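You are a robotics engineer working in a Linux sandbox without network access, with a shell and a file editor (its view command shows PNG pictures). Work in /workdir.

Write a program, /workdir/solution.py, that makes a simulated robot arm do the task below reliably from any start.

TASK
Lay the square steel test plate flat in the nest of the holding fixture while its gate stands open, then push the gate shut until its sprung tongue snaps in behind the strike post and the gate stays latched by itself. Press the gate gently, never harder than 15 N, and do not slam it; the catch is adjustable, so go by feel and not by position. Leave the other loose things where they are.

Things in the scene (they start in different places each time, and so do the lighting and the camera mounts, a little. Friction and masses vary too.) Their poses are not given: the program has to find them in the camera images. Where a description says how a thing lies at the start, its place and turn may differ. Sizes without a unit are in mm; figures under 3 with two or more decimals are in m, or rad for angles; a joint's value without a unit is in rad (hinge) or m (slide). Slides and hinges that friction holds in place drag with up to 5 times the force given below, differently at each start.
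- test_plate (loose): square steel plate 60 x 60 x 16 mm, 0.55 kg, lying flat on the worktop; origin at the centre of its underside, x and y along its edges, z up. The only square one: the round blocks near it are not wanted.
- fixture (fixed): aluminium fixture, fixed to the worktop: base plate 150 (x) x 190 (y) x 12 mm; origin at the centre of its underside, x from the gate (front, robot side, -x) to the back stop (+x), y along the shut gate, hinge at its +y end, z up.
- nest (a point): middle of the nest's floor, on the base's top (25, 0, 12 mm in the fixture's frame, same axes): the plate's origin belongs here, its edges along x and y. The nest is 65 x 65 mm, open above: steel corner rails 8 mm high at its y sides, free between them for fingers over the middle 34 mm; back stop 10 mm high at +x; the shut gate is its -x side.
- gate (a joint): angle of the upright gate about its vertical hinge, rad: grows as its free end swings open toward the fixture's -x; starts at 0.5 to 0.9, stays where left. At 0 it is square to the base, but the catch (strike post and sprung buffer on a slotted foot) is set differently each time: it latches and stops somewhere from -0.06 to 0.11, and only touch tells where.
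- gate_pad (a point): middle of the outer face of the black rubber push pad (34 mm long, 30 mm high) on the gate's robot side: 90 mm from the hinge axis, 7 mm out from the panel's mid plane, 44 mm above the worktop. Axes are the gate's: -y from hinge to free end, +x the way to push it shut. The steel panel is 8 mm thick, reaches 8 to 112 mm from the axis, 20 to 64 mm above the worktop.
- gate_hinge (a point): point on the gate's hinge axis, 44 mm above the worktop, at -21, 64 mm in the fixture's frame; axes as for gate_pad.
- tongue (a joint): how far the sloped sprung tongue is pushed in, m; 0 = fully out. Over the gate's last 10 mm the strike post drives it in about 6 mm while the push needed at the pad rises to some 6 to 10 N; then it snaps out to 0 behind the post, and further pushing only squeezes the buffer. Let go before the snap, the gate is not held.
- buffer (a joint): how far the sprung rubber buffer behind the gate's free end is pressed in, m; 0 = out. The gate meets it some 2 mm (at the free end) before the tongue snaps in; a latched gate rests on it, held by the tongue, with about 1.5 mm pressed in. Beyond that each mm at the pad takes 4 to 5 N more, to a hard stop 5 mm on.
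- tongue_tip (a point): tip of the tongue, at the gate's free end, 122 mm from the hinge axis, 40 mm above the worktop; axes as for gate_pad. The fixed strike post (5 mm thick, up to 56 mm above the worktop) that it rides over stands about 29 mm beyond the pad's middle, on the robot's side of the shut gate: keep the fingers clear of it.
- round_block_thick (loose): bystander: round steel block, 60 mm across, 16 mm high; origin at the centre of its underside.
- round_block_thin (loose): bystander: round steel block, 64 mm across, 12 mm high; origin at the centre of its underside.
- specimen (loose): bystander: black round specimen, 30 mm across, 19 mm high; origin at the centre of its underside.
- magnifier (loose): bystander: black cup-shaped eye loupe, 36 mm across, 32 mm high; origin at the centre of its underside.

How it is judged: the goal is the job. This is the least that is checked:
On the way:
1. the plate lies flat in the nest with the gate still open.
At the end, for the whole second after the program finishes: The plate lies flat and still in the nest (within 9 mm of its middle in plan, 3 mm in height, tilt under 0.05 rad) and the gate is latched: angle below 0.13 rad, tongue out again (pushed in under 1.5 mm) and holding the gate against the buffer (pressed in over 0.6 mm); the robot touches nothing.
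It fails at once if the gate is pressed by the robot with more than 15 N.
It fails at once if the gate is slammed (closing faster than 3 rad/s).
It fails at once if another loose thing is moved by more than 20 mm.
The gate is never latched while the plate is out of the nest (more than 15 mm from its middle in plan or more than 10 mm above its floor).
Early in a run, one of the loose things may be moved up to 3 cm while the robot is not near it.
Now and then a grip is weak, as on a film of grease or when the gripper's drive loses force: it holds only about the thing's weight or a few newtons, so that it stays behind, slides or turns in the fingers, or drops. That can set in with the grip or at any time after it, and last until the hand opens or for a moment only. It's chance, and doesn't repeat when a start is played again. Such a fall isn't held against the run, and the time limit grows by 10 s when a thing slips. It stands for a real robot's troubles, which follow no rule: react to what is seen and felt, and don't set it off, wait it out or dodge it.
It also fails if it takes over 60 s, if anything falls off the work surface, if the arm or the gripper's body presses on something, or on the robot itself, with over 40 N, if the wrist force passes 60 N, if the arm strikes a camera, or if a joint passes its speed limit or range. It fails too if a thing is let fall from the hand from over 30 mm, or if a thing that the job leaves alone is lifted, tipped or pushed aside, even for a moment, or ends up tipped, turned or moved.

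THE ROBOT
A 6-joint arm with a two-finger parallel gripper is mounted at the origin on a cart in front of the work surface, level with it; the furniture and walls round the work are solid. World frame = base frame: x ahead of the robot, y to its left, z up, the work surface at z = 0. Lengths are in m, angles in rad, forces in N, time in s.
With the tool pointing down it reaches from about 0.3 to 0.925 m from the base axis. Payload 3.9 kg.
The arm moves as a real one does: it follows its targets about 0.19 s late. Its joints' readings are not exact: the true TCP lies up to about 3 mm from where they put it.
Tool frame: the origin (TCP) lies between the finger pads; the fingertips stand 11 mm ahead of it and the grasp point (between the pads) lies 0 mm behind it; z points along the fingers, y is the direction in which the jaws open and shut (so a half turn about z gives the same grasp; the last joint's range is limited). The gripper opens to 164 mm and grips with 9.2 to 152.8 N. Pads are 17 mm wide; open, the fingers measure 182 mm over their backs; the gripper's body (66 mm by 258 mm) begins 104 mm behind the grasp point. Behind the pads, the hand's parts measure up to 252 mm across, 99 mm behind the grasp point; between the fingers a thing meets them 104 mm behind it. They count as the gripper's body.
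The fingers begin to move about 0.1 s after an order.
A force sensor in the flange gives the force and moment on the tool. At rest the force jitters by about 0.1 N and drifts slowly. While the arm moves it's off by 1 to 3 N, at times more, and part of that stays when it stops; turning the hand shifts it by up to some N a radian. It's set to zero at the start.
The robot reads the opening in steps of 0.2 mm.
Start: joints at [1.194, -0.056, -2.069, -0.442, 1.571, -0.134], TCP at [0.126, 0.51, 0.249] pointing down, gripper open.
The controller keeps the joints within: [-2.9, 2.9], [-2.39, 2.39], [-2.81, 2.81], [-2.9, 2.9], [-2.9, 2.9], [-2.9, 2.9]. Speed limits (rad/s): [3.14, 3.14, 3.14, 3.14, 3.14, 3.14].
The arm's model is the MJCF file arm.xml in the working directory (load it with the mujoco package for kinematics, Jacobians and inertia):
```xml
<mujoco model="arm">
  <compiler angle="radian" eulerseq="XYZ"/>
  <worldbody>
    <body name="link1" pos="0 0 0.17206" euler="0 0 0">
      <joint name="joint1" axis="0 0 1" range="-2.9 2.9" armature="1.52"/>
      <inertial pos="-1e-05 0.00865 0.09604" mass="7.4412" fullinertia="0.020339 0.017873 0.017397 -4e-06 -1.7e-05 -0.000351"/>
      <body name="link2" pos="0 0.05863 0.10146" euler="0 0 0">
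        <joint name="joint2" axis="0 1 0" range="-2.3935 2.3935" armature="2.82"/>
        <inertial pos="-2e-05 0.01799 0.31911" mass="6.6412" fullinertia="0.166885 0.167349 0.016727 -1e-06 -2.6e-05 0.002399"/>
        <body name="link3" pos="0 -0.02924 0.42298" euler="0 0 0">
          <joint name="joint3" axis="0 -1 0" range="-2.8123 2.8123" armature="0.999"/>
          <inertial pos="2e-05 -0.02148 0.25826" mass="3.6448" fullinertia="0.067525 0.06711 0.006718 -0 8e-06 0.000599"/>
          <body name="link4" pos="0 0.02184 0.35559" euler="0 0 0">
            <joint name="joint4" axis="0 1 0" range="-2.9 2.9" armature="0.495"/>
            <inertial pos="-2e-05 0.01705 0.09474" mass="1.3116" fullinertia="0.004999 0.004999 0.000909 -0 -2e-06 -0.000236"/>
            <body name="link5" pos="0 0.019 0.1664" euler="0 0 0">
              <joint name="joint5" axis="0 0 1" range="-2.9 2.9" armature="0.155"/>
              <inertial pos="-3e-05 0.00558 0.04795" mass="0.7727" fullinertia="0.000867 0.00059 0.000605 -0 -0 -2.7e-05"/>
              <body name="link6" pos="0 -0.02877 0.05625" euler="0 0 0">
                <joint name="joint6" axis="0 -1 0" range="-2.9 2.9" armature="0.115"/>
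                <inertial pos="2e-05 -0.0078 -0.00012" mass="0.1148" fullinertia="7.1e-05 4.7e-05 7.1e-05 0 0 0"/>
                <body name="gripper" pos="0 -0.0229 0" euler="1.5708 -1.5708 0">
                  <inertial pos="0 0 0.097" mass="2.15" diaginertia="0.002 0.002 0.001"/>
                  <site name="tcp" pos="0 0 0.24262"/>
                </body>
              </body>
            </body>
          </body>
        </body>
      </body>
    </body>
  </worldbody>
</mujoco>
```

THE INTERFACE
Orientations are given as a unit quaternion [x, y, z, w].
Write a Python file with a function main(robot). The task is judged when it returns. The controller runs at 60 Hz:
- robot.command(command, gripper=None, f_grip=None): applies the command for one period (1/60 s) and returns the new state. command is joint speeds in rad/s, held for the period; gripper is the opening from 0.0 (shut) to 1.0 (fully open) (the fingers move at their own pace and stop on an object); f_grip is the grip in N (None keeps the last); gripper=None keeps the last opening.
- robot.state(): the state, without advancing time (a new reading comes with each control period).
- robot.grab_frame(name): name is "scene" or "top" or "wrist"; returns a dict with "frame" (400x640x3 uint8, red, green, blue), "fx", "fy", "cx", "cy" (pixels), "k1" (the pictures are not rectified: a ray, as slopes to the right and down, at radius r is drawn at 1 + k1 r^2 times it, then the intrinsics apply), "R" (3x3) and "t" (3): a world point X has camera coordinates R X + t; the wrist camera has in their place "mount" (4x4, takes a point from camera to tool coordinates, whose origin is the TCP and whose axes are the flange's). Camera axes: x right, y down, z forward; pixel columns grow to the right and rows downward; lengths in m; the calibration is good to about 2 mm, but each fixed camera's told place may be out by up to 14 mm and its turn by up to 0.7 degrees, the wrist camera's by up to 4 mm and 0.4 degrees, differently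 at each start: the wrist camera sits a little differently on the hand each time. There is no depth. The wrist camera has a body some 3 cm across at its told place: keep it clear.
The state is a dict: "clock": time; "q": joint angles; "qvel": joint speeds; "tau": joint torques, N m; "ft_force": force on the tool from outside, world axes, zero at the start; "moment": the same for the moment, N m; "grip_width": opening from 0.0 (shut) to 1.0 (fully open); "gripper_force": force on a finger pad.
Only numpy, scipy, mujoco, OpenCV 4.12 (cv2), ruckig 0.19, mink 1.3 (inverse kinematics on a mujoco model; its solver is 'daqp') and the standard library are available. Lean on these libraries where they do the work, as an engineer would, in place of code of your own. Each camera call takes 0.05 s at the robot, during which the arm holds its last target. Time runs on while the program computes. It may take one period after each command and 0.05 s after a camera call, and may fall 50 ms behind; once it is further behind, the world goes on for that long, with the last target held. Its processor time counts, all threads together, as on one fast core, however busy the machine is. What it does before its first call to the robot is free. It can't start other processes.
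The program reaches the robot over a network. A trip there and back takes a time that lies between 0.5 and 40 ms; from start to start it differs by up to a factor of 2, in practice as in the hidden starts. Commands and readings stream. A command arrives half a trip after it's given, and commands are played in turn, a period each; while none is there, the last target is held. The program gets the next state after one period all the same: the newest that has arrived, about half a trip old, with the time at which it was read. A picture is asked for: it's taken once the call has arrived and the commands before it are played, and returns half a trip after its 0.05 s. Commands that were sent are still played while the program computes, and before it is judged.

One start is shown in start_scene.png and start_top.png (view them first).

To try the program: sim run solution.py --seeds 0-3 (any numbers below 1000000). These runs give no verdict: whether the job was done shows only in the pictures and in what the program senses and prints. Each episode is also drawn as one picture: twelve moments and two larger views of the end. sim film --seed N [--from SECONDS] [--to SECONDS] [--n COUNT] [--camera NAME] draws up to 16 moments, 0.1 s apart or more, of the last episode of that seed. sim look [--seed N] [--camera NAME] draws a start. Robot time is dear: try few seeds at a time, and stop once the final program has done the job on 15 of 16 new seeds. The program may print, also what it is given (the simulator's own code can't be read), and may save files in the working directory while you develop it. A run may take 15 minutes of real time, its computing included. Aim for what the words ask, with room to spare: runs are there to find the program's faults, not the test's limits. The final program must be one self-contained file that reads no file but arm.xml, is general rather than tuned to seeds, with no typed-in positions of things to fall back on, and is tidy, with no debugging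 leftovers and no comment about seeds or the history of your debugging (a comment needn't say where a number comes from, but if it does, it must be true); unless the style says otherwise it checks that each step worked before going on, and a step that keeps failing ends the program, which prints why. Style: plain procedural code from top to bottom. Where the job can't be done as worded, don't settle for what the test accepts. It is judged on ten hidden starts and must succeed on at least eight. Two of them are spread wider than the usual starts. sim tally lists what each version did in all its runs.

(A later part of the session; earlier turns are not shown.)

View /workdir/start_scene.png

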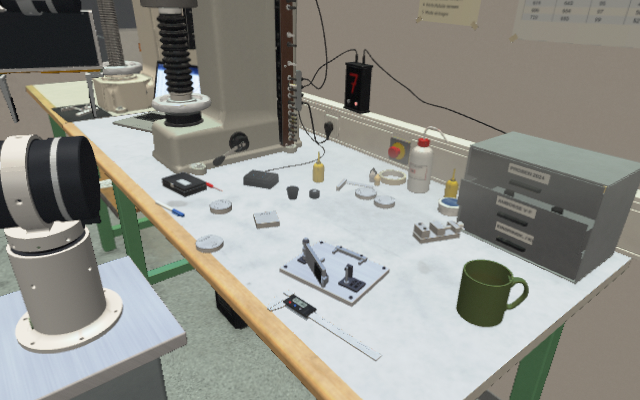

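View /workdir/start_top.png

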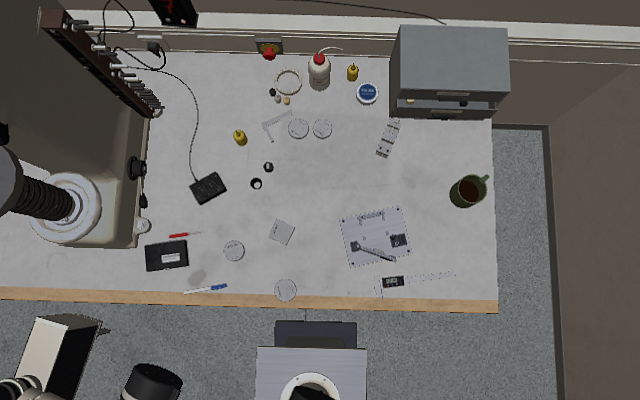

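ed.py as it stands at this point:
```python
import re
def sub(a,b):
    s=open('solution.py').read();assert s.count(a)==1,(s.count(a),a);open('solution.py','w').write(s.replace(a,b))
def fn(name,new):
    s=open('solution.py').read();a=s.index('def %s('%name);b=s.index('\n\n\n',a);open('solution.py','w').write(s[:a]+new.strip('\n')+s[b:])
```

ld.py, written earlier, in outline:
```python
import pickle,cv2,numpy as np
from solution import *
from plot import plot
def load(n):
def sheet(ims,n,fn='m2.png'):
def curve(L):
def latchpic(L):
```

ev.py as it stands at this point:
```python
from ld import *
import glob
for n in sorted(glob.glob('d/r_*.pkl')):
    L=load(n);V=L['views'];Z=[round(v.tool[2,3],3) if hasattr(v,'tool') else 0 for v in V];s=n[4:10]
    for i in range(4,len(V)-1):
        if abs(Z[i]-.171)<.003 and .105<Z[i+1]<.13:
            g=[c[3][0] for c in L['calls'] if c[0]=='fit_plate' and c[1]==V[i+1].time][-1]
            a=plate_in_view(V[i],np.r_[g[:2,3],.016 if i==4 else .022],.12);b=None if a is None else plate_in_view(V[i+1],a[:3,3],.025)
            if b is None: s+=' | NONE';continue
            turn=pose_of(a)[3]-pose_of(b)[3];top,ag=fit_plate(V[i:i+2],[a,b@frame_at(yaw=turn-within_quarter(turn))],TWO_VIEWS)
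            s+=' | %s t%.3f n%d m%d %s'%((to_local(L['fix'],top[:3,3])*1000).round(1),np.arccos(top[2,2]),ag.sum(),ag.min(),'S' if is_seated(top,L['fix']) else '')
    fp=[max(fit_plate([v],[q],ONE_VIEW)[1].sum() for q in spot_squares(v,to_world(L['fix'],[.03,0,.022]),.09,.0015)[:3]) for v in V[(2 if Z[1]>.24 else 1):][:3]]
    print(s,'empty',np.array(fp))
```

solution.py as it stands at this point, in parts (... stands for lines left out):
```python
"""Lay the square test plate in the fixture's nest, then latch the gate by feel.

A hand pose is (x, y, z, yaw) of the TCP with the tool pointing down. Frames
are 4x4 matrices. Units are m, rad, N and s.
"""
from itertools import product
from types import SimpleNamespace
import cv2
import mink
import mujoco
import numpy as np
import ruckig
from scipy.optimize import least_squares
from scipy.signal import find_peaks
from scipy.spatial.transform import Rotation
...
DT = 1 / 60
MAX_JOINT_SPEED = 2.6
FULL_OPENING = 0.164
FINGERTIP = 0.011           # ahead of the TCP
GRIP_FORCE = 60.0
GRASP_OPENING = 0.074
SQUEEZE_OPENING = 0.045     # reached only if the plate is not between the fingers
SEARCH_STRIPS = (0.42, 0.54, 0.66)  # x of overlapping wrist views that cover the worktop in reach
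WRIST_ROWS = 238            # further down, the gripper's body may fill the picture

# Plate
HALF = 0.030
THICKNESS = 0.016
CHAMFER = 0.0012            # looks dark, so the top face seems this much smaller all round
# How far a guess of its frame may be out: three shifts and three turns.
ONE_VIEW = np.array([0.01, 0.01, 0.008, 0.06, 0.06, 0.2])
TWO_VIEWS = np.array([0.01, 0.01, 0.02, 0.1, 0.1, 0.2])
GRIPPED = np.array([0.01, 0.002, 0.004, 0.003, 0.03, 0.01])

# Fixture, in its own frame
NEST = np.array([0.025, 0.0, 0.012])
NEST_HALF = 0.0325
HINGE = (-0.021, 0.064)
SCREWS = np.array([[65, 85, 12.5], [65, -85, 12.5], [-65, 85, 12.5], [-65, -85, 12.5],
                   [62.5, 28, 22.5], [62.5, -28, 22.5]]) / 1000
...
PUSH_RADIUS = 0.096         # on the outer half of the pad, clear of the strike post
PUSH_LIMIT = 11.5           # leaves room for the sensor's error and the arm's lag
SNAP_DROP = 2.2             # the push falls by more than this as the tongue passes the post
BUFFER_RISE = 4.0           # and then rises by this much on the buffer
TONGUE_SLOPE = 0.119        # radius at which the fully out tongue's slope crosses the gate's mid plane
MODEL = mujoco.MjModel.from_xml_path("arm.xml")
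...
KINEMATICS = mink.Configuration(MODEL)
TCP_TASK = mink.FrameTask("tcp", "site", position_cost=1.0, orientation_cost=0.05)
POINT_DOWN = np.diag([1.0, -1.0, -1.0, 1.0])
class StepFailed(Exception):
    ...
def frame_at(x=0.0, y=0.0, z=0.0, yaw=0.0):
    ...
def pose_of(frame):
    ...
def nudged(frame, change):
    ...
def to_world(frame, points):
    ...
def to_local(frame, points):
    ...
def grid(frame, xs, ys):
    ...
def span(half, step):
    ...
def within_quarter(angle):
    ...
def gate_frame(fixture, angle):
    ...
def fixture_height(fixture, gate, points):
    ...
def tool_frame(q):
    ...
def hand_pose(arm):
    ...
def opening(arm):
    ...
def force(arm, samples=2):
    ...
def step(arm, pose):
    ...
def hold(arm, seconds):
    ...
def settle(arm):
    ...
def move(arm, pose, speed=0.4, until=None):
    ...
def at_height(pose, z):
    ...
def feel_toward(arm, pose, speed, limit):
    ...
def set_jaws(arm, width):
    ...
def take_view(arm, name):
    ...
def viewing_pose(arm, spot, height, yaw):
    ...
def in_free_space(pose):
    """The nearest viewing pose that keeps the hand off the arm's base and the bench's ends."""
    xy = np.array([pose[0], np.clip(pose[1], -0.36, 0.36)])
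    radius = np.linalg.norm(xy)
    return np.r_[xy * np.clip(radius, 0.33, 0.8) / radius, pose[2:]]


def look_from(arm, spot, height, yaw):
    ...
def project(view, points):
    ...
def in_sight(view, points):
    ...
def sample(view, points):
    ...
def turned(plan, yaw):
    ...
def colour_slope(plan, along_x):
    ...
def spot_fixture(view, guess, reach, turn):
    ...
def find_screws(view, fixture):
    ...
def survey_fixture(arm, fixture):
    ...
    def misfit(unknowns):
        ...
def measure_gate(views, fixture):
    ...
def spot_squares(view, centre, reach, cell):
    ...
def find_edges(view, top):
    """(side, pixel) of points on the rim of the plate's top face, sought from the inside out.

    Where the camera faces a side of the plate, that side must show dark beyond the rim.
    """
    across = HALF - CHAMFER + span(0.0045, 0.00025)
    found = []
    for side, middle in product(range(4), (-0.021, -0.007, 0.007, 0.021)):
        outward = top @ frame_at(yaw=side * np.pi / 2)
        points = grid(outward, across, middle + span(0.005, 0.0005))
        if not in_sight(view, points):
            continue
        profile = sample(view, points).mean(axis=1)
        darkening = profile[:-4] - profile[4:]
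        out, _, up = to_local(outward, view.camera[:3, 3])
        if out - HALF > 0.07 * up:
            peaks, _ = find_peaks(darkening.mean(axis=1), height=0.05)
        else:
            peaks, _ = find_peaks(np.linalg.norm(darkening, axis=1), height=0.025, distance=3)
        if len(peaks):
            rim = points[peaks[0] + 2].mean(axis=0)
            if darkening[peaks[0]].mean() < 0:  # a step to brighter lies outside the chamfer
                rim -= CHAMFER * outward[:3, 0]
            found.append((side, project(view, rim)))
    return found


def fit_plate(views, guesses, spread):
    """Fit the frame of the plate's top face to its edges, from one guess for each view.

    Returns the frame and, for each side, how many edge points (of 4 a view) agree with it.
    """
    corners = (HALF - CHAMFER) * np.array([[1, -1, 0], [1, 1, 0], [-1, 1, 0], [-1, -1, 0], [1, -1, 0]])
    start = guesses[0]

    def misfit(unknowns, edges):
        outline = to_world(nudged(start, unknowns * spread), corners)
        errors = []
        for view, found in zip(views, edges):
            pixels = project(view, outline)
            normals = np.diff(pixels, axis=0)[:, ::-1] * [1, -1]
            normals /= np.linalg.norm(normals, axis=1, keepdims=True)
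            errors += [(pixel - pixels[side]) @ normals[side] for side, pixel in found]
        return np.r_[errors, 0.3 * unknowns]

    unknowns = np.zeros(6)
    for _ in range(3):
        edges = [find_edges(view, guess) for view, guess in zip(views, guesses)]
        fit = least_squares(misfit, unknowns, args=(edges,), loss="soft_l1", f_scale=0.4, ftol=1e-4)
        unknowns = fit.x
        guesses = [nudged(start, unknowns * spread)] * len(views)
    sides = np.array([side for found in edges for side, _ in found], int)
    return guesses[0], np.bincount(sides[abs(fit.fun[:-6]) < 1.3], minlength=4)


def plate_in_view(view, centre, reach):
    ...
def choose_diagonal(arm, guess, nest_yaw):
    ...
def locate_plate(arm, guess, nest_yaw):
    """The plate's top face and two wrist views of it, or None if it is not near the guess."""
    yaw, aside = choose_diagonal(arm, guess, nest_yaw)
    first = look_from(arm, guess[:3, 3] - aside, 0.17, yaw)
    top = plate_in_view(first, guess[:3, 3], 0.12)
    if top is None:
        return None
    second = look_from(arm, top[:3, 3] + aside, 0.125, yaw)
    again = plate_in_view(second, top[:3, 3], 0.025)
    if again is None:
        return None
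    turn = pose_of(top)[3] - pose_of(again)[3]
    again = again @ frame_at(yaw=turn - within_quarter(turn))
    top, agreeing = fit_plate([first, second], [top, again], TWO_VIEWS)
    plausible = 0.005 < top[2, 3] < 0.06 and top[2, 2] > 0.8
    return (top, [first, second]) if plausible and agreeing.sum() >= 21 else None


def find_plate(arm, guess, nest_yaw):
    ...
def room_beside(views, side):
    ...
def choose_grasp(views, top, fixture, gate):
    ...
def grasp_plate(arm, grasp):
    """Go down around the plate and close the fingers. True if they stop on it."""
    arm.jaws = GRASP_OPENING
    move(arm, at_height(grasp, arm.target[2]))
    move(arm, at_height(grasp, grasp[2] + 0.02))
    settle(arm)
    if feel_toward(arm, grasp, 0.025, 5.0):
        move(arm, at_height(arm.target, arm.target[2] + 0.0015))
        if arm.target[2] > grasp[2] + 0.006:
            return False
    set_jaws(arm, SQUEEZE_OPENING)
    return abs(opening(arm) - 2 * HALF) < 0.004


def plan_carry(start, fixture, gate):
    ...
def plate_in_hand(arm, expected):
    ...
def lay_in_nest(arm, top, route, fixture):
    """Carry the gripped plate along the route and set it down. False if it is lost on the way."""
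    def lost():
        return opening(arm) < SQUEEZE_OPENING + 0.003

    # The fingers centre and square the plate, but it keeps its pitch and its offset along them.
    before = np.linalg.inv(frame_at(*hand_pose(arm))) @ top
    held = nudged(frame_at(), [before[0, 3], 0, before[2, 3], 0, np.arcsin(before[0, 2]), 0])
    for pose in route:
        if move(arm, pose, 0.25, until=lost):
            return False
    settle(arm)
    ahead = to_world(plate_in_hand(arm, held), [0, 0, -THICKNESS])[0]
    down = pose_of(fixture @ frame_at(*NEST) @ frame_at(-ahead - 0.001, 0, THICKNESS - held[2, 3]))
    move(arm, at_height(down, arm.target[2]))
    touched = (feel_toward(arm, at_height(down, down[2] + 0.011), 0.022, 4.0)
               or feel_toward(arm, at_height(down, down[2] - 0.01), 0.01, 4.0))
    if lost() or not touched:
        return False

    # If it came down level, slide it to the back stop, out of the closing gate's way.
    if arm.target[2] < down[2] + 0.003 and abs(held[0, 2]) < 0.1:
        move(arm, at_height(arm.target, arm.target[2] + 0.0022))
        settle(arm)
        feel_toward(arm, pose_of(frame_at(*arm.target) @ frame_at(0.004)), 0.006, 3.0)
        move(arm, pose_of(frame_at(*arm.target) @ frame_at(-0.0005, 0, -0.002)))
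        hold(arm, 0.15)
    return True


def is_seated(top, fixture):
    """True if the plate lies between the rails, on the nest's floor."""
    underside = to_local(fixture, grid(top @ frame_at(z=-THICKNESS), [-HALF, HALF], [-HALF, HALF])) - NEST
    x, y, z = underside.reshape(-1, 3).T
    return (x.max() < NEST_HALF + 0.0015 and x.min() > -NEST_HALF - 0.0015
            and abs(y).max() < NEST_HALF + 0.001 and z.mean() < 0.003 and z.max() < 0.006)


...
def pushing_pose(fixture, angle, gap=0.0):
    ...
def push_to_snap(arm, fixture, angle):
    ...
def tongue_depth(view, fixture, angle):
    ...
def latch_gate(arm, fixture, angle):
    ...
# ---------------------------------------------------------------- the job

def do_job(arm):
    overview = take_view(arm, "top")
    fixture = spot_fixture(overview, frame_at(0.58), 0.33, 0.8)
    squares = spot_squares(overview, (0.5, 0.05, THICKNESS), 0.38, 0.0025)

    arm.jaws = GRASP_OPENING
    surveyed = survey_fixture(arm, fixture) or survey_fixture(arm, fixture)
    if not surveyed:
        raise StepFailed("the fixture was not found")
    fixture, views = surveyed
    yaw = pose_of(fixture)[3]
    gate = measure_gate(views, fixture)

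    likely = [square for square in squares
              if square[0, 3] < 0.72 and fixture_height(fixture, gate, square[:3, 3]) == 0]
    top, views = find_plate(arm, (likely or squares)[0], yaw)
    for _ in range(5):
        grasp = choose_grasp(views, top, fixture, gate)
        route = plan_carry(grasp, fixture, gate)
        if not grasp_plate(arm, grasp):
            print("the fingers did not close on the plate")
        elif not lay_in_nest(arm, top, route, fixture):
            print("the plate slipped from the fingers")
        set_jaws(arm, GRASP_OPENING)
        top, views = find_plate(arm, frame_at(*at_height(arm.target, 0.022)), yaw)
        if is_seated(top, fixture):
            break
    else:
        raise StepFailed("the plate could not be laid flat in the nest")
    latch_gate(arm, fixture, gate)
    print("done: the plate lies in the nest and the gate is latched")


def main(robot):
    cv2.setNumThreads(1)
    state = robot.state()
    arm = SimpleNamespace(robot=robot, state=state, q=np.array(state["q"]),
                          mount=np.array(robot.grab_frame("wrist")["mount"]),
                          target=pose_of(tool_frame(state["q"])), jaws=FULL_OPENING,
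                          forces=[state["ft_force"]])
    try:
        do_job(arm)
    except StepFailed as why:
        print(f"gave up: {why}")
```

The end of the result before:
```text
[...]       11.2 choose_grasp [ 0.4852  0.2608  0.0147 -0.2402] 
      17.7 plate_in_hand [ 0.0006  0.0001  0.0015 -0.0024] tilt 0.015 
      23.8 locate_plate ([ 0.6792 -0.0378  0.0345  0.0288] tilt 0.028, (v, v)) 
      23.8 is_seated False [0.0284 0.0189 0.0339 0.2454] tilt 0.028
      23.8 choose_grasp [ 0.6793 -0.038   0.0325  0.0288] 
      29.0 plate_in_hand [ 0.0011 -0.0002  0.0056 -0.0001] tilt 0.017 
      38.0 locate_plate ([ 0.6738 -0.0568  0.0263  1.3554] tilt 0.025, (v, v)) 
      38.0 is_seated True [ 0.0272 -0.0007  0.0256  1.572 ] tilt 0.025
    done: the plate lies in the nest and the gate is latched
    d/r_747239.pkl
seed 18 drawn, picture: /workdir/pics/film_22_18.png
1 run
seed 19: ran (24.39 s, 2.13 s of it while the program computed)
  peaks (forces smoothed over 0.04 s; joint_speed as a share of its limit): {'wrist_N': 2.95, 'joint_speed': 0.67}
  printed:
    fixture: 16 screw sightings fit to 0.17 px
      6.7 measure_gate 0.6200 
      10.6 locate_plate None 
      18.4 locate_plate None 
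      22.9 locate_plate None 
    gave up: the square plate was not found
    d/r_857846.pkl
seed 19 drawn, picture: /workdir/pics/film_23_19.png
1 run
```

```bash
cd /workdir; python - <<'E'
from ed import *
sub('CHAMFER = 0.0012            # looks dark, so the top face seems this much smaller all round','CHAMFER = 0.0010            # looks dark, so the bright top face ends this far inside the rim')
sub('corners = (HALF - CHAMFER) * np','corners = HALF * np')
sub('''            if darkening[peaks[0]].mean() < 0:  # a step to brighter lies outside the chamfer
                rim -= CHAMFER * outward[:3, 0]
''','''            if darkening[peaks[0]].mean() > 0:  # a step to darker is the chamfer's inner edge
                rim += CHAMFER * outward[:3, 0]
''')
E
python - <<'E'
from ld import *
import glob,solution
P=[]
for n in sorted(glob.glob('d/r_*.pkl')+glob.glob('keep/*.pkl')):
    L=load(n);V=L['views'];Z=[round(v.tool[2,3],3) if hasattr(v,'tool') else 0 for v in V]
    for i in range(4,len(V)-1):
        if abs(Z[i]-.171)<.003 and .105<Z[i+1]<.13:
            g=[c[3] for c in L['calls'] if c[0]=='fit_plate' and c[1]==V[i+1].time][-1]
            if g[1].sum()>14:P.append((V[i:i+2],g[0],L['fix']))
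for ch in (.0006,.0008,.001,.0012,.0014):
    solution.CHAMFER=ch;R=[]
    for V,g,f in P:
        t,a=fit_plate(V,[g,g],TWO_VIEWS);z=(t[2,3]-f[2,3])*1000;R.append((a.sum(),z-(16 if z<20 else 28),np.arccos(t[2,2])))
    R=np.array(R);k=(R[:,2]<.1)&(R[:,1]<4);print(ch,np.sort(R[:,0])[:8],R[:,0].mean(),R[k,1].mean(),R[k,1].min(),R[k,1].max(),R[k,2].max())
E
```

```text
0.0006 [22. 23. 24. 25. 29. 29. 29. 29.] 30.675675675675677 -1.7736054880979373 -2.8391860449929744 -0.11466623785373642 0.043716971567320816
0.0008 [22. 23. 24. 25. 26. 27. 27. 27.] 29.945945945945947 -1.760654063844531 -2.7412113975370396 -0.20929688657245826 0.04979411153954438
0.001 [21. 22. 22. 23. 23. 23. 25. 25.] 28.08108108108108 -1.6048376614613629 -2.668679398179684 0.01110553178145679 0.05066253987810267
0.0012 [17. 17. 18. 19. 19. 21. 21. 21.] 24.64864864864865 -1.3409353423055033 -2.756900868677201 0.4122143378422365 0.0570872064118901
0.0014 [16. 16. 16. 17. 17. 18. 18. 18.] 21.43243243243243 -1.012141508157201 -2.681704360994372 0.6848994223855627 0.06819024275104982
```

```bash
cd /workdir; python - <<'E'
from ld import *
import glob,solution
P=[]
for n in sorted(glob.glob('d/r_*.pkl')+glob.glob('keep/*.pkl')):
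    L=load(n);V=L['views'];Z=[round(v.tool[2,3],3) if hasattr(v,'tool') else 0 for v in V]
    for i in range(4,len(V)-1):
        if abs(Z[i]-.171)<.003 and .105<Z[i+1]<.13:
            g=[c[3] for c in L['calls'] if c[0]=='fit_plate' and c[1]==V[i+1].time][-1]
            if g[1].sum()>14:P.append((V[i:i+2],g[0],L['fix'],n))
for ch in (0,.0002,.0004,.0005):
    solution.CHAMFER=ch;R=[]
    for V,g,f,n in P:
        t,a=fit_plate(V,[g,g],TWO_VIEWS);z=(t[2,3]-f[2,3])*1000;R.append((a.sum(),z-(16 if z<20 else 28),np.arccos(t[2,2])))
    R=np.array(R);k=(R[:,2]<.1)&(R[:,1]<4);print(ch,np.sort(R[:,0])[:8],[P[i][3] for i in np.argsort(R[:,0])[:4]],R[:,0].mean(),R[k,1].mean(),R[k,1].min(),R[k,1].max(),R[k,2].max())
sheet(annotated(load(857846))[:4],2)
E
```

View /workdir/m2.png

```text
0 [20. 24. 24. 25. 25. 26. 26. 26.] ['d/r_857846.pkl', 'keep/r_857846.pkl', 'keep/r_857846.pkl', 'd/r_857846.pkl'] 29.405405405405407 -1.8109792202179922 -4.41959810592313 0.7594939632066975 0.07808781216622543
0.0002 [25. 26. 26. 27. 27. 27. 28. 28.] ['keep/r_857846.pkl', 'd/r_857846.pkl', 'd/r_747239.pkl', 'd/r_747239.pkl'] 30.35135135135135 -1.7757382735330374 -3.4952811660656113 0.4883362198518455 0.05892052041090324
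0.0004 [24. 25. 26. 27. 29. 29. 29. 30.] ['keep/r_857846.pkl', 'd/r_857846.pkl', 'd/r_473123.pkl', 'd/r_747239.pkl'] 30.81081081081081 -1.7458417258105055 -3.1903837208065227 0.29231462044872103 0.043701692013967154
0.0005 [24. 25. 27. 27. 29. 30. 30. 30.] ['d/r_473123.pkl', 'd/r_857846.pkl', 'd/r_747239.pkl', 'keep/r_857846.pkl'] 31.0 -1.73552780990196 -2.9826348765510478 0.1585705951552363 0.03962378843181922
```

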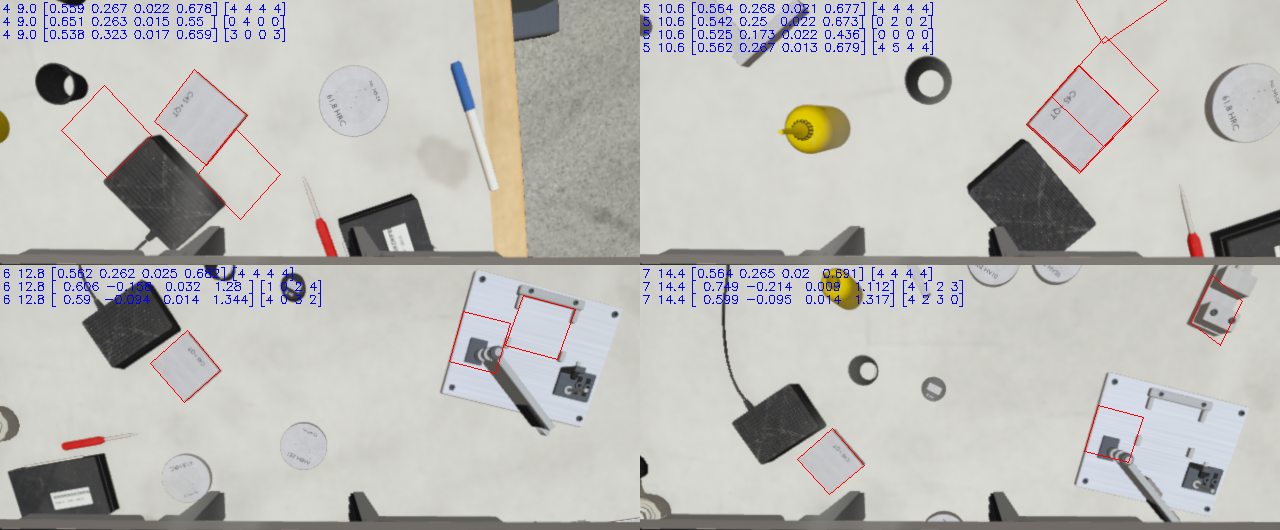

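```bash
cd /workdir; python - <<'E'
from ed import *
sub('CHAMFER = 0.0010','CHAMFER = 0.0005')
sub('agreeing.sum() >= 21','agreeing.sum() >= 19')
sub('z.max() < 0.006','z.max() < 0.0045')
sub('down[2] + 0.003 and','down[2] + 0.002 and')
E
python ev.py | cut -c1-110
t(){ (cat solution.py wrap_tail.py inj.py; echo "OFF=$2;SKIP=$3") > dbg_inj.py; sim run dbg_inj.py --seeds $1; }
t 20 "(0.01,0.102,0,0.2)" "()";  t 19 "(0.012,0.06,0,-0.1)" "()"
```

```text
473123 | [-211.8  154.3   13.2] t0.026 n32 m8  | [-212.9  154.1   13.5] t0.016 n32 m8  | [27.1 -0.6 25.9] t0.0
561695 | [-166.4  253.9   16.1] t0.004 n32 m8  | [27.4 -1.  26. ] t0.006 n32 m8 S empty [11 11 10]
595057 empty [12 12 11]
619410 | [-153.    13.5   16. ] t0.007 n32 m8  | [27.3 -0.4 27.2] t0.020 n32 m8 S empty [ 9  9 11]
687559 | [-256.1  392.1   12.9] t0.041 n32 m8  | [27.3 -0.3 25.8] t0.012 n32 m8 S empty [12 13 14]
734190 | [ 14.  210.1  15.6] t0.013 n32 m8  | [24.7 -0.6 26.4] t0.007 n32 m8 S empty [11 10 11]
740116 | [-161.3   38.6   14.8] t0.045 n32 m8  | [27.3 -0.6 26.3] t0.012 n32 m8 S empty [ 9 10 11]
741905 | [-188.5  221.8   14.4] t0.017 n32 m8  | [27.3 -0.6 26.7] t0.019 n29 m6 S empty [10 11 11]
747239 | [-225.2  268.8   13.9] t0.028 n32 m8  | [28.2 19.  33.7] t0.012 n29 m6  | [27.1 -0.7 25.4] t0.019 n27
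753113 | [-177.4  273.1   14.1] t0.035 n32 m8  | [27.6 -0.3 25.2] t0.002 n32 m8 S empty [13 12 13]
756201 empty [ 7  9 13]
797763 | [-13.  237.   13.6] t0.011 n32 m8  | [27.1 -0.1 25.9] t0.012 n32 m8 S empty [10 11 11]
828419 | [-31.7 325.8  15.7] t0.002 n32 m8  | [27.4 -0.5 26.4] t0.007 n31 m7 S empty [10 10 11]
850429 | [-81.6 438.7  13.7] t0.035 n32 m8  | [27.2 -0.6 26.2] t0.015 n32 m8 S empty [10 11 11]
857846 | [-116.9  411.2   15.3] t0.030 n25 m4  | [-117.2  411.    14. ] t0.012 n28 m5  empty [10 11 12]
seed 20: ran (39.44 s, 1.18 s of it while the program computed)
  peaks (forces smoothed over 0.04 s; joint_speed as a share of its limit): {'wrist_N': 6.97, 'joint_speed': 0.6}
  printed:
    fixture: 18 screw sightings fit to 0.19 px
      6.7 measure_gate 0.7700 
      9.6 locate_plate ([0.4798 0.1591 0.0137 1.    ] tilt 0.053, (v, v)) 
      9.6 choose_grasp [ 0.4802  0.159   0.0143 -0.5708] 
      15.6 plate_in_hand [-0.0025  0.0006 -0.0065  0.0006] tilt 0.045 
      24.4 locate_plate ([0.6103 0.0152 0.0205 0.0722] tilt 0.255, (v, v)) 
      24.4 is_seated False [0.0372 0.1139 0.0202 0.0625] tilt 0.255
      24.4 choose_grasp [ 0.6104  0.0132  0.0143 -1.4986] 
      31.3 plate_in_hand [-0.0036  0.0008  0.0031 -0.0037] tilt 0.252 
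      38.0 locate_plate ([ 0.5986 -0.0999  0.0259  0.0097] tilt 0.012, (v, v)) 
      38.0 is_seated True [ 0.0243 -0.0011  0.0255  0.    ] tilt 0.012
    done: the plate lies in the nest and the gate is latched
    d/r_702365.pkl
seed 20 drawn, picture: /workdir/pics/film_24_20.png
1 run
seed 19: ran (39.13 s, 1.31 s of it while the program computed)
  peaks (forces smoothed over 0.04 s; joint_speed as a share of its limit): {'wrist_N': 8.92, 'joint_speed': 0.65}
  printed:
    fixture: 16 screw sightings fit to 0.18 px
      6.9 measure_gate 0.6200 
      10.8 locate_plate ([0.5623 0.2675 0.0146 0.6801] tilt 0.022, (v, v)) 
      10.8 choose_grasp [0.5625 0.2675 0.0139 0.6801] 
    the plate slipped from the fingers
      21.1 locate_plate ([0.5621 0.2675 0.015  0.671 ] tilt 0.024, (v, v)) 
      21.1 is_seated False [-0.1173  0.4112  0.0151  0.8998] tilt 0.024
      21.1 choose_grasp [0.562  0.2676 0.0139 0.671 ] 
      29.0 plate_in_hand [-0.0011  0.0003 -0.0026  0.0001] tilt 0.017 
      37.6 locate_plate ([ 0.6092 -0.1668  0.0266  1.3421] tilt 0.013, (v, v)) 
      37.6 is_seated True [ 0.027  -0.0011  0.0266  1.5709] tilt 0.013
    done: the plate lies in the nest and the gate is latched
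    d/r_857846.pkl
seed 19 drawn, picture: /workdir/pics/film_25_19.png
1 run
```

```bash
cd /workdir; python - <<'E'
from ed import *
sub('''    """Lay the''','') if 0 else None
sub('''    """The nearest viewing pose that keeps the hand off the arm's base and the bench's ends."""''','''    """The viewing pose, shifted if need be to keep the hand off the arm's base and the furniture."""''')
sub('''def main(robot):
''','''def main(robot):
    """Run the job; arm holds the robot's newest state and what was last ordered."""
''')
sub('''    overview = take_view(arm, "top")''','''    # Rough places from the top camera.
    overview = take_view(arm, "top")''')
sub('''    arm.jaws = GRASP_OPENING
    surveyed''','''    # Exact places from the wrist camera.
    arm.jaws = GRASP_OPENING
    surveyed''')
sub('''fixture)

    likely''','''fixture)
    likely''')
sub('''    for _ in range(5):
''','''
    # Lay the plate in the nest, starting again from wherever it ends up.
    for _ in range(4):
''')
sub('''    latch_gate(arm, fixture, gate)
''','''
    latch_gate(arm, fixture, gate)
''')
E
sed -n 1,62p solution.py; sed -n '/^def choose_grasp/,$p' solution.py; python -m pyflakes solution.py; sim run solution.py --seeds 100-107
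```

```text
"""Lay the square test plate in the fixture's nest, then latch the gate by feel.

A hand pose is (x, y, z, yaw) of the TCP with the tool pointing down. Frames
are 4x4 matrices. Units are m, rad, N and s.
"""
from itertools import product
from types import SimpleNamespace

import cv2
import mink
import mujoco
import numpy as np
import ruckig
from scipy.optimize import least_squares
from scipy.signal import find_peaks
from scipy.spatial.transform import Rotation

# Robot
DT = 1 / 60
MAX_JOINT_SPEED = 2.6
FULL_OPENING = 0.164
FINGERTIP = 0.011           # ahead of the TCP
GRIP_FORCE = 60.0
GRASP_OPENING = 0.074
SQUEEZE_OPENING = 0.045     # reached only if the plate is not between the fingers
SEARCH_STRIPS = (0.42, 0.54, 0.66)  # x of overlapping wrist views that cover the worktop in reach
WRIST_ROWS = 238            # further down, the gripper's body may fill the picture

# Plate
HALF = 0.030
THICKNESS = 0.016
CHAMFER = 0.0005            # looks dark, so the bright top face ends this far inside the rim
# How far a guess of its frame may be out: three shifts and three turns.
ONE_VIEW = np.array([0.01, 0.01, 0.008, 0.06, 0.06, 0.2])
TWO_VIEWS = np.array([0.01, 0.01, 0.02, 0.1, 0.1, 0.2])
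GRIPPED = np.array([0.01, 0.002, 0.004, 0.003, 0.03, 0.01])

# Fixture, in its own frame
NEST = np.array([0.025, 0.0, 0.012])
NEST_HALF = 0.0325
HINGE = (-0.021, 0.064)
SCREWS = np.array([[65, 85, 12.5], [65, -85, 12.5], [-65, 85, 12.5], [-65, -85, 12.5],
                   [62.5, 28, 22.5], [62.5, -28, 22.5]]) / 1000

# Gate
PUSH_RADIUS = 0.096         # on the outer half of the pad, clear of the strike post
PUSH_LIMIT = 11.5           # leaves room for the sensor's error and the arm's lag
SNAP_DROP = 2.2             # the push falls by more than this as the tongue passes the post
BUFFER_RISE = 4.0           # and then rises by this much on the buffer
TONGUE_SLOPE = 0.119        # radius at which the fully out tongue's slope crosses the gate's mid plane

MODEL = mujoco.MjModel.from_xml_path("arm.xml")
MODEL.jnt_range[:] *= 0.992
KINEMATICS = mink.Configuration(MODEL)
TCP_TASK = mink.FrameTask("tcp", "site", position_cost=1.0, orientation_cost=0.05)
POINT_DOWN = np.diag([1.0, -1.0, -1.0, 1.0])


class StepFailed(Exception):
    """A step could not be made to work; the message says why."""


def choose_grasp(views, top, fixture, gate):
    """The hand pose with a deep hold and room for both fingers, near the middle, little turned."""
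    x, y, z, plate_yaw = pose_of(top @ frame_at(z=-THICKNESS / 2))
    *_, worktop, nest_yaw = pose_of(fixture)
    underside = z - THICKNESS / 2 if z - worktop > 0.024 else worktop
    options = []
    for quarter, shift in product((0, np.pi / 2), span(0.012, 0.003)):
        turn = (plate_yaw + quarter - nest_yaw + np.pi / 2) % np.pi - np.pi / 2
        hand = frame_at(x, y, z + THICKNESS / 2, nest_yaw + turn) @ frame_at(shift)
        sides = [hand @ frame_at(yaw=a) for a in (-np.pi / 2, np.pi / 2)]
        fingers = [grid(side, np.arange(0.031, 0.0495, 0.002), span(0.0105, 0.0015)) for side in sides]
        tips = max(worktop + fixture_height(fixture, gate, fingers), underside) + 0.003
        pads = to_world(hand, [[0, -HALF, 0], [0, HALF, 0]])
        depth = hand[2, 3] - to_local(top, pads)[:, 2].max() - tips
        room = min(room_beside(views, side) for side in sides)
        merit = 5 * min(depth, 0.01) + min(room, 0.023) - 0.002 * abs(turn) - 0.8 * abs(shift)
        options.append((merit, *at_height(pose_of(hand), tips + FINGERTIP)))
    return np.array(max(options)[1:])


def grasp_plate(arm, grasp):
    """Go down around the plate and close the fingers. True if they stop on it."""
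    arm.jaws = GRASP_OPENING
    move(arm, at_height(grasp, arm.target[2]))
    move(arm, at_height(grasp, grasp[2] + 0.02))
    settle(arm)
    if feel_toward(arm, grasp, 0.025, 5.0):
        move(arm, at_height(arm.target, arm.target[2] + 0.0015))
        if arm.target[2] > grasp[2] + 0.006:
            return False
    set_jaws(arm, SQUEEZE_OPENING)
    return abs(opening(arm) - 2 * HALF) < 0.004


def plan_carry(start, fixture, gate):
    """Hand poses that take the plate over the nest, low, and round the fixture's tall parts."""
    goal = pose_of(fixture @ frame_at(*NEST))
    entry = pose_of(fixture @ frame_at(NEST[0] + 0.01, 0.13))
    corner = np.r_[to_world(fixture, [to_local(fixture, start[:3])[0], 0.135, 0]), start[3]]
    plate = span(0.036, 0.004), span(0.036, 0.004)
    fingers = span(0.016, 0.004), span(0.048, 0.004)
    plans = []
    for route in ([start, goal], [start, entry, goal], [start, corner, entry, goal]):
        poses = np.vstack([np.linspace(a, b, 20) for a, b in zip(route, route[1:])])
        swept = np.vstack([grid(frame_at(*pose), *outline).reshape(-1, 3)
                           for pose, outline in product(poses, (plate, fingers))])
        height = max(fixture_height(fixture, gate, swept), 0.032) + 0.03
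        plans.append([at_height(pose, height) for pose in route])
    return min(plans, key=lambda plan: plan[0][2])


def plate_in_hand(arm, expected):
    """Frame of the held plate's top face relative to the hand; the expected one if not made out.

    The plate's far edge is the nearest straight one beyond the fingers.
    """
    view = take_view(arm, "wrist")
    hand = view.tool @ POINT_DOWN
    for slid in (-0.006, 0, 0.006):
        top, agreeing = fit_plate([view], [hand @ frame_at(slid) @ expected], GRIPPED)
        if agreeing[0] == 4:
            return np.linalg.inv(hand) @ top
    return expected


def lay_in_nest(arm, top, route, fixture):
    """Carry the gripped plate along the route and set it down. False if it is lost on the way."""
    def lost():
        return opening(arm) < SQUEEZE_OPENING + 0.003

    # The fingers centre and square the plate, but it keeps its pitch and its offset along them.
    before = np.linalg.inv(frame_at(*hand_pose(arm))) @ top
    held = nudged(frame_at(), [before[0, 3], 0, before[2, 3], 0, np.arcsin(before[0, 2]), 0])
    for pose in route:
        if move(arm, pose, 0.25, until=lost):
            return False
    settle(arm)
    ahead = to_world(plate_in_hand(arm, held), [0, 0, -THICKNESS])[0]
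    down = pose_of(fixture @ frame_at(*NEST) @ frame_at(-ahead - 0.001, 0, THICKNESS - held[2, 3]))
    move(arm, at_height(down, arm.target[2]))
    touched = (feel_toward(arm, at_height(down, down[2] + 0.011), 0.022, 4.0)
               or feel_toward(arm, at_height(down, down[2] - 0.01), 0.01, 4.0))
    if lost() or not touched:
        return False

    # If it came down level, slide it to the back stop, out of the closing gate's way.
    if arm.target[2] < down[2] + 0.002 and abs(held[0, 2]) < 0.1:
        move(arm, at_height(arm.target, arm.target[2] + 0.0022))
        settle(arm)
        feel_toward(arm, pose_of(frame_at(*arm.target) @ frame_at(0.004)), 0.006, 3.0)
        move(arm, pose_of(frame_at(*arm.target) @ frame_at(-0.0005, 0, -0.002)))
        hold(arm, 0.15)
    return True


def is_seated(top, fixture):
    """True if the plate lies between the rails, on the nest's floor."""
    underside = to_local(fixture, grid(top @ frame_at(z=-THICKNESS), [-HALF, HALF], [-HALF, HALF])) - NEST
    x, y, z = underside.reshape(-1, 3).T
    return (x.max() < NEST_HALF + 0.0015 and x.min() > -NEST_HALF - 0.0015
            and abs(y).max() < NEST_HALF + 0.001 and z.mean() < 0.003 and z.max() < 0.0045)


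# ---------------------------------------------------------------- the gate

def pushing_pose(fixture, angle, gap=0.0):
    """Hand pose with the outer corner of the shut fingers a gap short of the pad."""
    contact = to_world(gate_frame(fixture, angle), [-0.007 - gap, -PUSH_RADIUS, 0.038 + FINGERTIP])
    return pose_of(frame_at(*contact, pose_of(fixture)[3] + 0.12) @ frame_at(-0.0085, 0.008))


def push_to_snap(arm, fixture, angle):
    """Swing the gate shut from the angle until the snap and then the buffer are felt, and let go.

    The push also ends at the force limit. Returns the angle at which it ended.
    """
    zero = force(arm, 8)
    feel_toward(arm, pushing_pose(fixture, angle, 0.003), 0.02, 4.0)
    angle += 0.003 / PUSH_RADIUS
    give = np.zeros(4)
    peak, valley = -np.inf, np.inf
    while angle > -0.12:
        load = force(arm, 3) - zero
        normal = gate_frame(fixture, angle)[:3, 0]
        push, total = -load @ normal, np.linalg.norm(load)
        if angle < 0.24:
            peak = max(peak, push)
            if peak > 3.5 and push < peak - SNAP_DROP:
                valley = min(valley, push)
        if push > valley + BUFFER_RISE or total > PUSH_LIMIT:
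            break
        # Yield along the pad's face, or the rubber's friction adds to the load on the gate.
        give[:3] = np.clip(give[:3] + 0.00025 * DT * (load + push * normal), -0.004, 0.004)
        speed = min(np.interp(angle, [0.23, 0.32], [0.006, 0.03]),
                    np.interp(total, [2.5, 4, 7, 10], [0.03, 0.005, 0.003, 0.001]),
                    0.003 if valley < np.inf else np.inf)
        angle -= speed * DT / PUSH_RADIUS
        step(arm, pushing_pose(fixture, angle) + give)
    print(f"gate: snap {'felt' if valley < np.inf else 'not felt'}, push ended at {angle:.3f} rad")
    move(arm, pushing_pose(fixture, angle, 0.014) + give, 0.025)
    return angle


def tongue_depth(view, fixture, angle):
    """How far the tongue is pushed in, from where its pale slope meets the catch's dark foot."""
    radii = np.arange(0.1115, 0.122, 0.00025)
    tongue = gate_frame(fixture, angle) @ frame_at(z=0.045)
    profile = sample(view, grid(tongue, span(0.001, 0.0005), -radii)).mean(axis=(0, 2))
    return TONGUE_SLOPE - radii[np.argmax(profile[:-4] - profile[4:]) + 2]


def latch_gate(arm, fixture, angle):
    """Push the gate shut and see that it stays shut with its tongue out."""
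    arm.jaws = 0.0
    yaw = pushing_pose(fixture, 0)[3]
    view = look_from(arm, to_world(gate_frame(fixture, angle), [0.02, -0.06, 0]), 0.11, yaw)
    angle = max(angle, measure_gate([view], fixture))
    for _ in range(3):
        start = pushing_pose(fixture, angle, 0.014)
        move(arm, at_height(start, 0.1))
        set_jaws(arm, 0.0)
        move(arm, start)
        settle(arm)
        hold(arm, 0.15)
        deepest = push_to_snap(arm, fixture, angle)
        view = look_from(arm, to_world(fixture, [-0.02, -0.05, 0]), 0.1, yaw)
        angle = measure_gate([view], fixture)
        depth = tongue_depth(view, fixture, angle)
        print(f"gate: rests at {angle:.3f} rad, tongue pushed in {1000 * depth:.1f} mm")
        if angle < min(0.14, deepest + 0.06) and depth < 0.002:
            return
    raise StepFailed("the gate does not stay latched")


# ---------------------------------------------------------------- the job

def do_job(arm):
    # Rough places from the top camera.
    overview = take_view(arm, "top")
    fixture = spot_fixture(overview, frame_at(0.58), 0.33, 0.8)
    squares = spot_squares(overview, (0.5, 0.05, THICKNESS), 0.38, 0.0025)

    # Exact places from the wrist camera.
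    arm.jaws = GRASP_OPENING
    surveyed = survey_fixture(arm, fixture) or survey_fixture(arm, fixture)
    if not surveyed:
        raise StepFailed("the fixture was not found")
    fixture, views = surveyed
    yaw = pose_of(fixture)[3]
    gate = measure_gate(views, fixture)
    likely = [square for square in squares
              if square[0, 3] < 0.72 and fixture_height(fixture, gate, square[:3, 3]) == 0]
    top, views = find_plate(arm, (likely or squares)[0], yaw)

    # Lay the plate in the nest, starting again from wherever it ends up.
    for _ in range(4):
        grasp = choose_grasp(views, top, fixture, gate)
        route = plan_carry(grasp, fixture, gate)
        if not grasp_plate(arm, grasp):
            print("the fingers did not close on the plate")
        elif not lay_in_nest(arm, top, route, fixture):
            print("the plate slipped from the fingers")
        set_jaws(arm, GRASP_OPENING)
        top, views = find_plate(arm, frame_at(*at_height(arm.target, 0.022)), yaw)
        if is_seated(top, fixture):
            break
    else:
        raise StepFailed("the plate could not be laid flat in the nest")

    latch_gate(arm, fixture, gate)
    print("done: the plate lies in the nest and the gate is latched")


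def main(robot):
    """Run the job; arm holds the robot's newest state and what was last ordered."""
    cv2.setNumThreads(1)
    state = robot.state()
    arm = SimpleNamespace(robot=robot, state=state, q=np.array(state["q"]),
                          mount=np.array(robot.grab_frame("wrist")["mount"]),
                          target=pose_of(tool_frame(state["q"])), jaws=FULL_OPENING,
                          forces=[state["ft_force"]])
    try:
        do_job(arm)
    except StepFailed as why:
        print(f"gave up: {why}")
seed 100: ran (40.04 s, 0.81 s of it while the program computed)
  peaks (forces smoothed over 0.04 s; joint_speed as a share of its limit): {'wrist_N': 9.0, 'joint_speed': 0.61}
  printed:
    fixture: 17 screw sightings fit to 0.22 px
    gate: snap felt, push ended at -0.057 rad
    gate: rests at -0.045 rad, tongue pushed in 0.2 mm
    done: the plate lies in the nest and the gate is latched
seed 101: ran (38.78 s, 0.82 s of it while the program computed)
  peaks (forces smoothed over 0.04 s; joint_speed as a share of its limit): {'wrist_N': 7.78, 'joint_speed': 0.66}
  printed:
    fixture: 17 screw sightings fit to 0.19 px
    gate: snap felt, push ended at 0.051 rad
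    gate: rests at 0.070 rad, tongue pushed in -1.0 mm
    done: the plate lies in the nest and the gate is latched
seed 102: ran (40.98 s, 0.81 s of it while the program computed)
  peaks (forces smoothed over 0.04 s; joint_speed as a share of its limit): {'wrist_N': 10.25, 'joint_speed': 0.59}
  printed:
    fixture: 18 screw sightings fit to 0.22 px
    gate: snap felt, push ended at -0.012 rad
    gate: rests at -0.005 rad, tongue pushed in 0.2 mm
    done: the plate lies in the nest and the gate is latched
seed 103: ran (39.99 s, 0.76 s of it while the program computed)
  peaks (forces smoothed over 0.04 s; joint_speed as a share of its limit): {'wrist_N': 8.93, 'joint_speed': 0.58}
  printed:
    fixture: 16 screw sightings fit to 0.19 px
    gate: snap felt, push ended at -0.045 rad
    gate: rests at -0.030 rad, tongue pushed in -0.3 mm
    done: the plate lies in the nest and the gate is latched
seed 104: ran (45.88 s, 1.03 s of it while the program computed)
  peaks (forces smoothed over 0.04 s; joint_speed as a share of its limit): {'wrist_N': 10.68, 'joint_speed': 0.59}
  printed:
    fixture: 17 screw sightings fit to 0.25 px
    the plate slipped from the fingers
    gate: snap felt, push ended at 0.041 rad
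    gate: rests at 0.045 rad, tongue pushed in 0.2 mm
    done: the plate lies in the nest and the gate is latched
seed 105: ran (42.23 s, 1.67 s of it while the program computed)
  peaks (forces smoothed over 0.04 s; joint_speed as a share of its limit): {'wrist_N': 18.26, 'joint_speed': 0.67}
  printed:
    fixture: 17 screw sightings fit to 0.20 px
    gate: snap felt, push ended at 0.036 rad
    gate: rests at 0.040 rad, tongue pushed in 0.5 mm
    done: the plate lies in the nest and the gate is latched
seed 106: ran (39.51 s, 0.95 s of it while the program computed)
  peaks (forces smoothed over 0.04 s; joint_speed as a share of its limit): {'wrist_N': 10.12, 'joint_speed': 0.65}
  printed:
    fixture: 18 screw sightings fit to 0.18 px
    gate: snap felt, push ended at -0.058 rad
    gate: rests at -0.035 rad, tongue pushed in -1.0 mm
    done: the plate lies in the nest and the gate is latched
seed 107: ran (37.93 s, 0.82 s of it while the program computed)
  peaks (forces smoothed over 0.04 s; joint_speed as a share of its limit): {'wrist_N': 9.53, 'joint_speed': 0.68}
  printed:
    fixture: 16 screw sightings fit to 0.20 px
    gate: snap felt, push ended at 0.022 rad
    gate: rests at 0.030 rad, tongue pushed in -0.0 mm
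    done: the plate lies in the nest and the gate is latched
seed 100 drawn, picture: /workdir/pics/film_33_100.png
seed 101 drawn, picture: /workdir/pics/film_33_101.png
seed 102 drawn, picture: /workdir/pics/film_33_102.png
seed 103 drawn, picture: /workdir/pics/film_33_103.png
seed 104 drawn, picture: /workdir/pics/film_33_104.png
seed 105 drawn, picture: /workdir/pics/film_33_105.png
seed 106 drawn, picture: /workdir/pics/film_33_106.png
seed 107 drawn, picture: /workdir/pics/film_33_107.png
8 run
```

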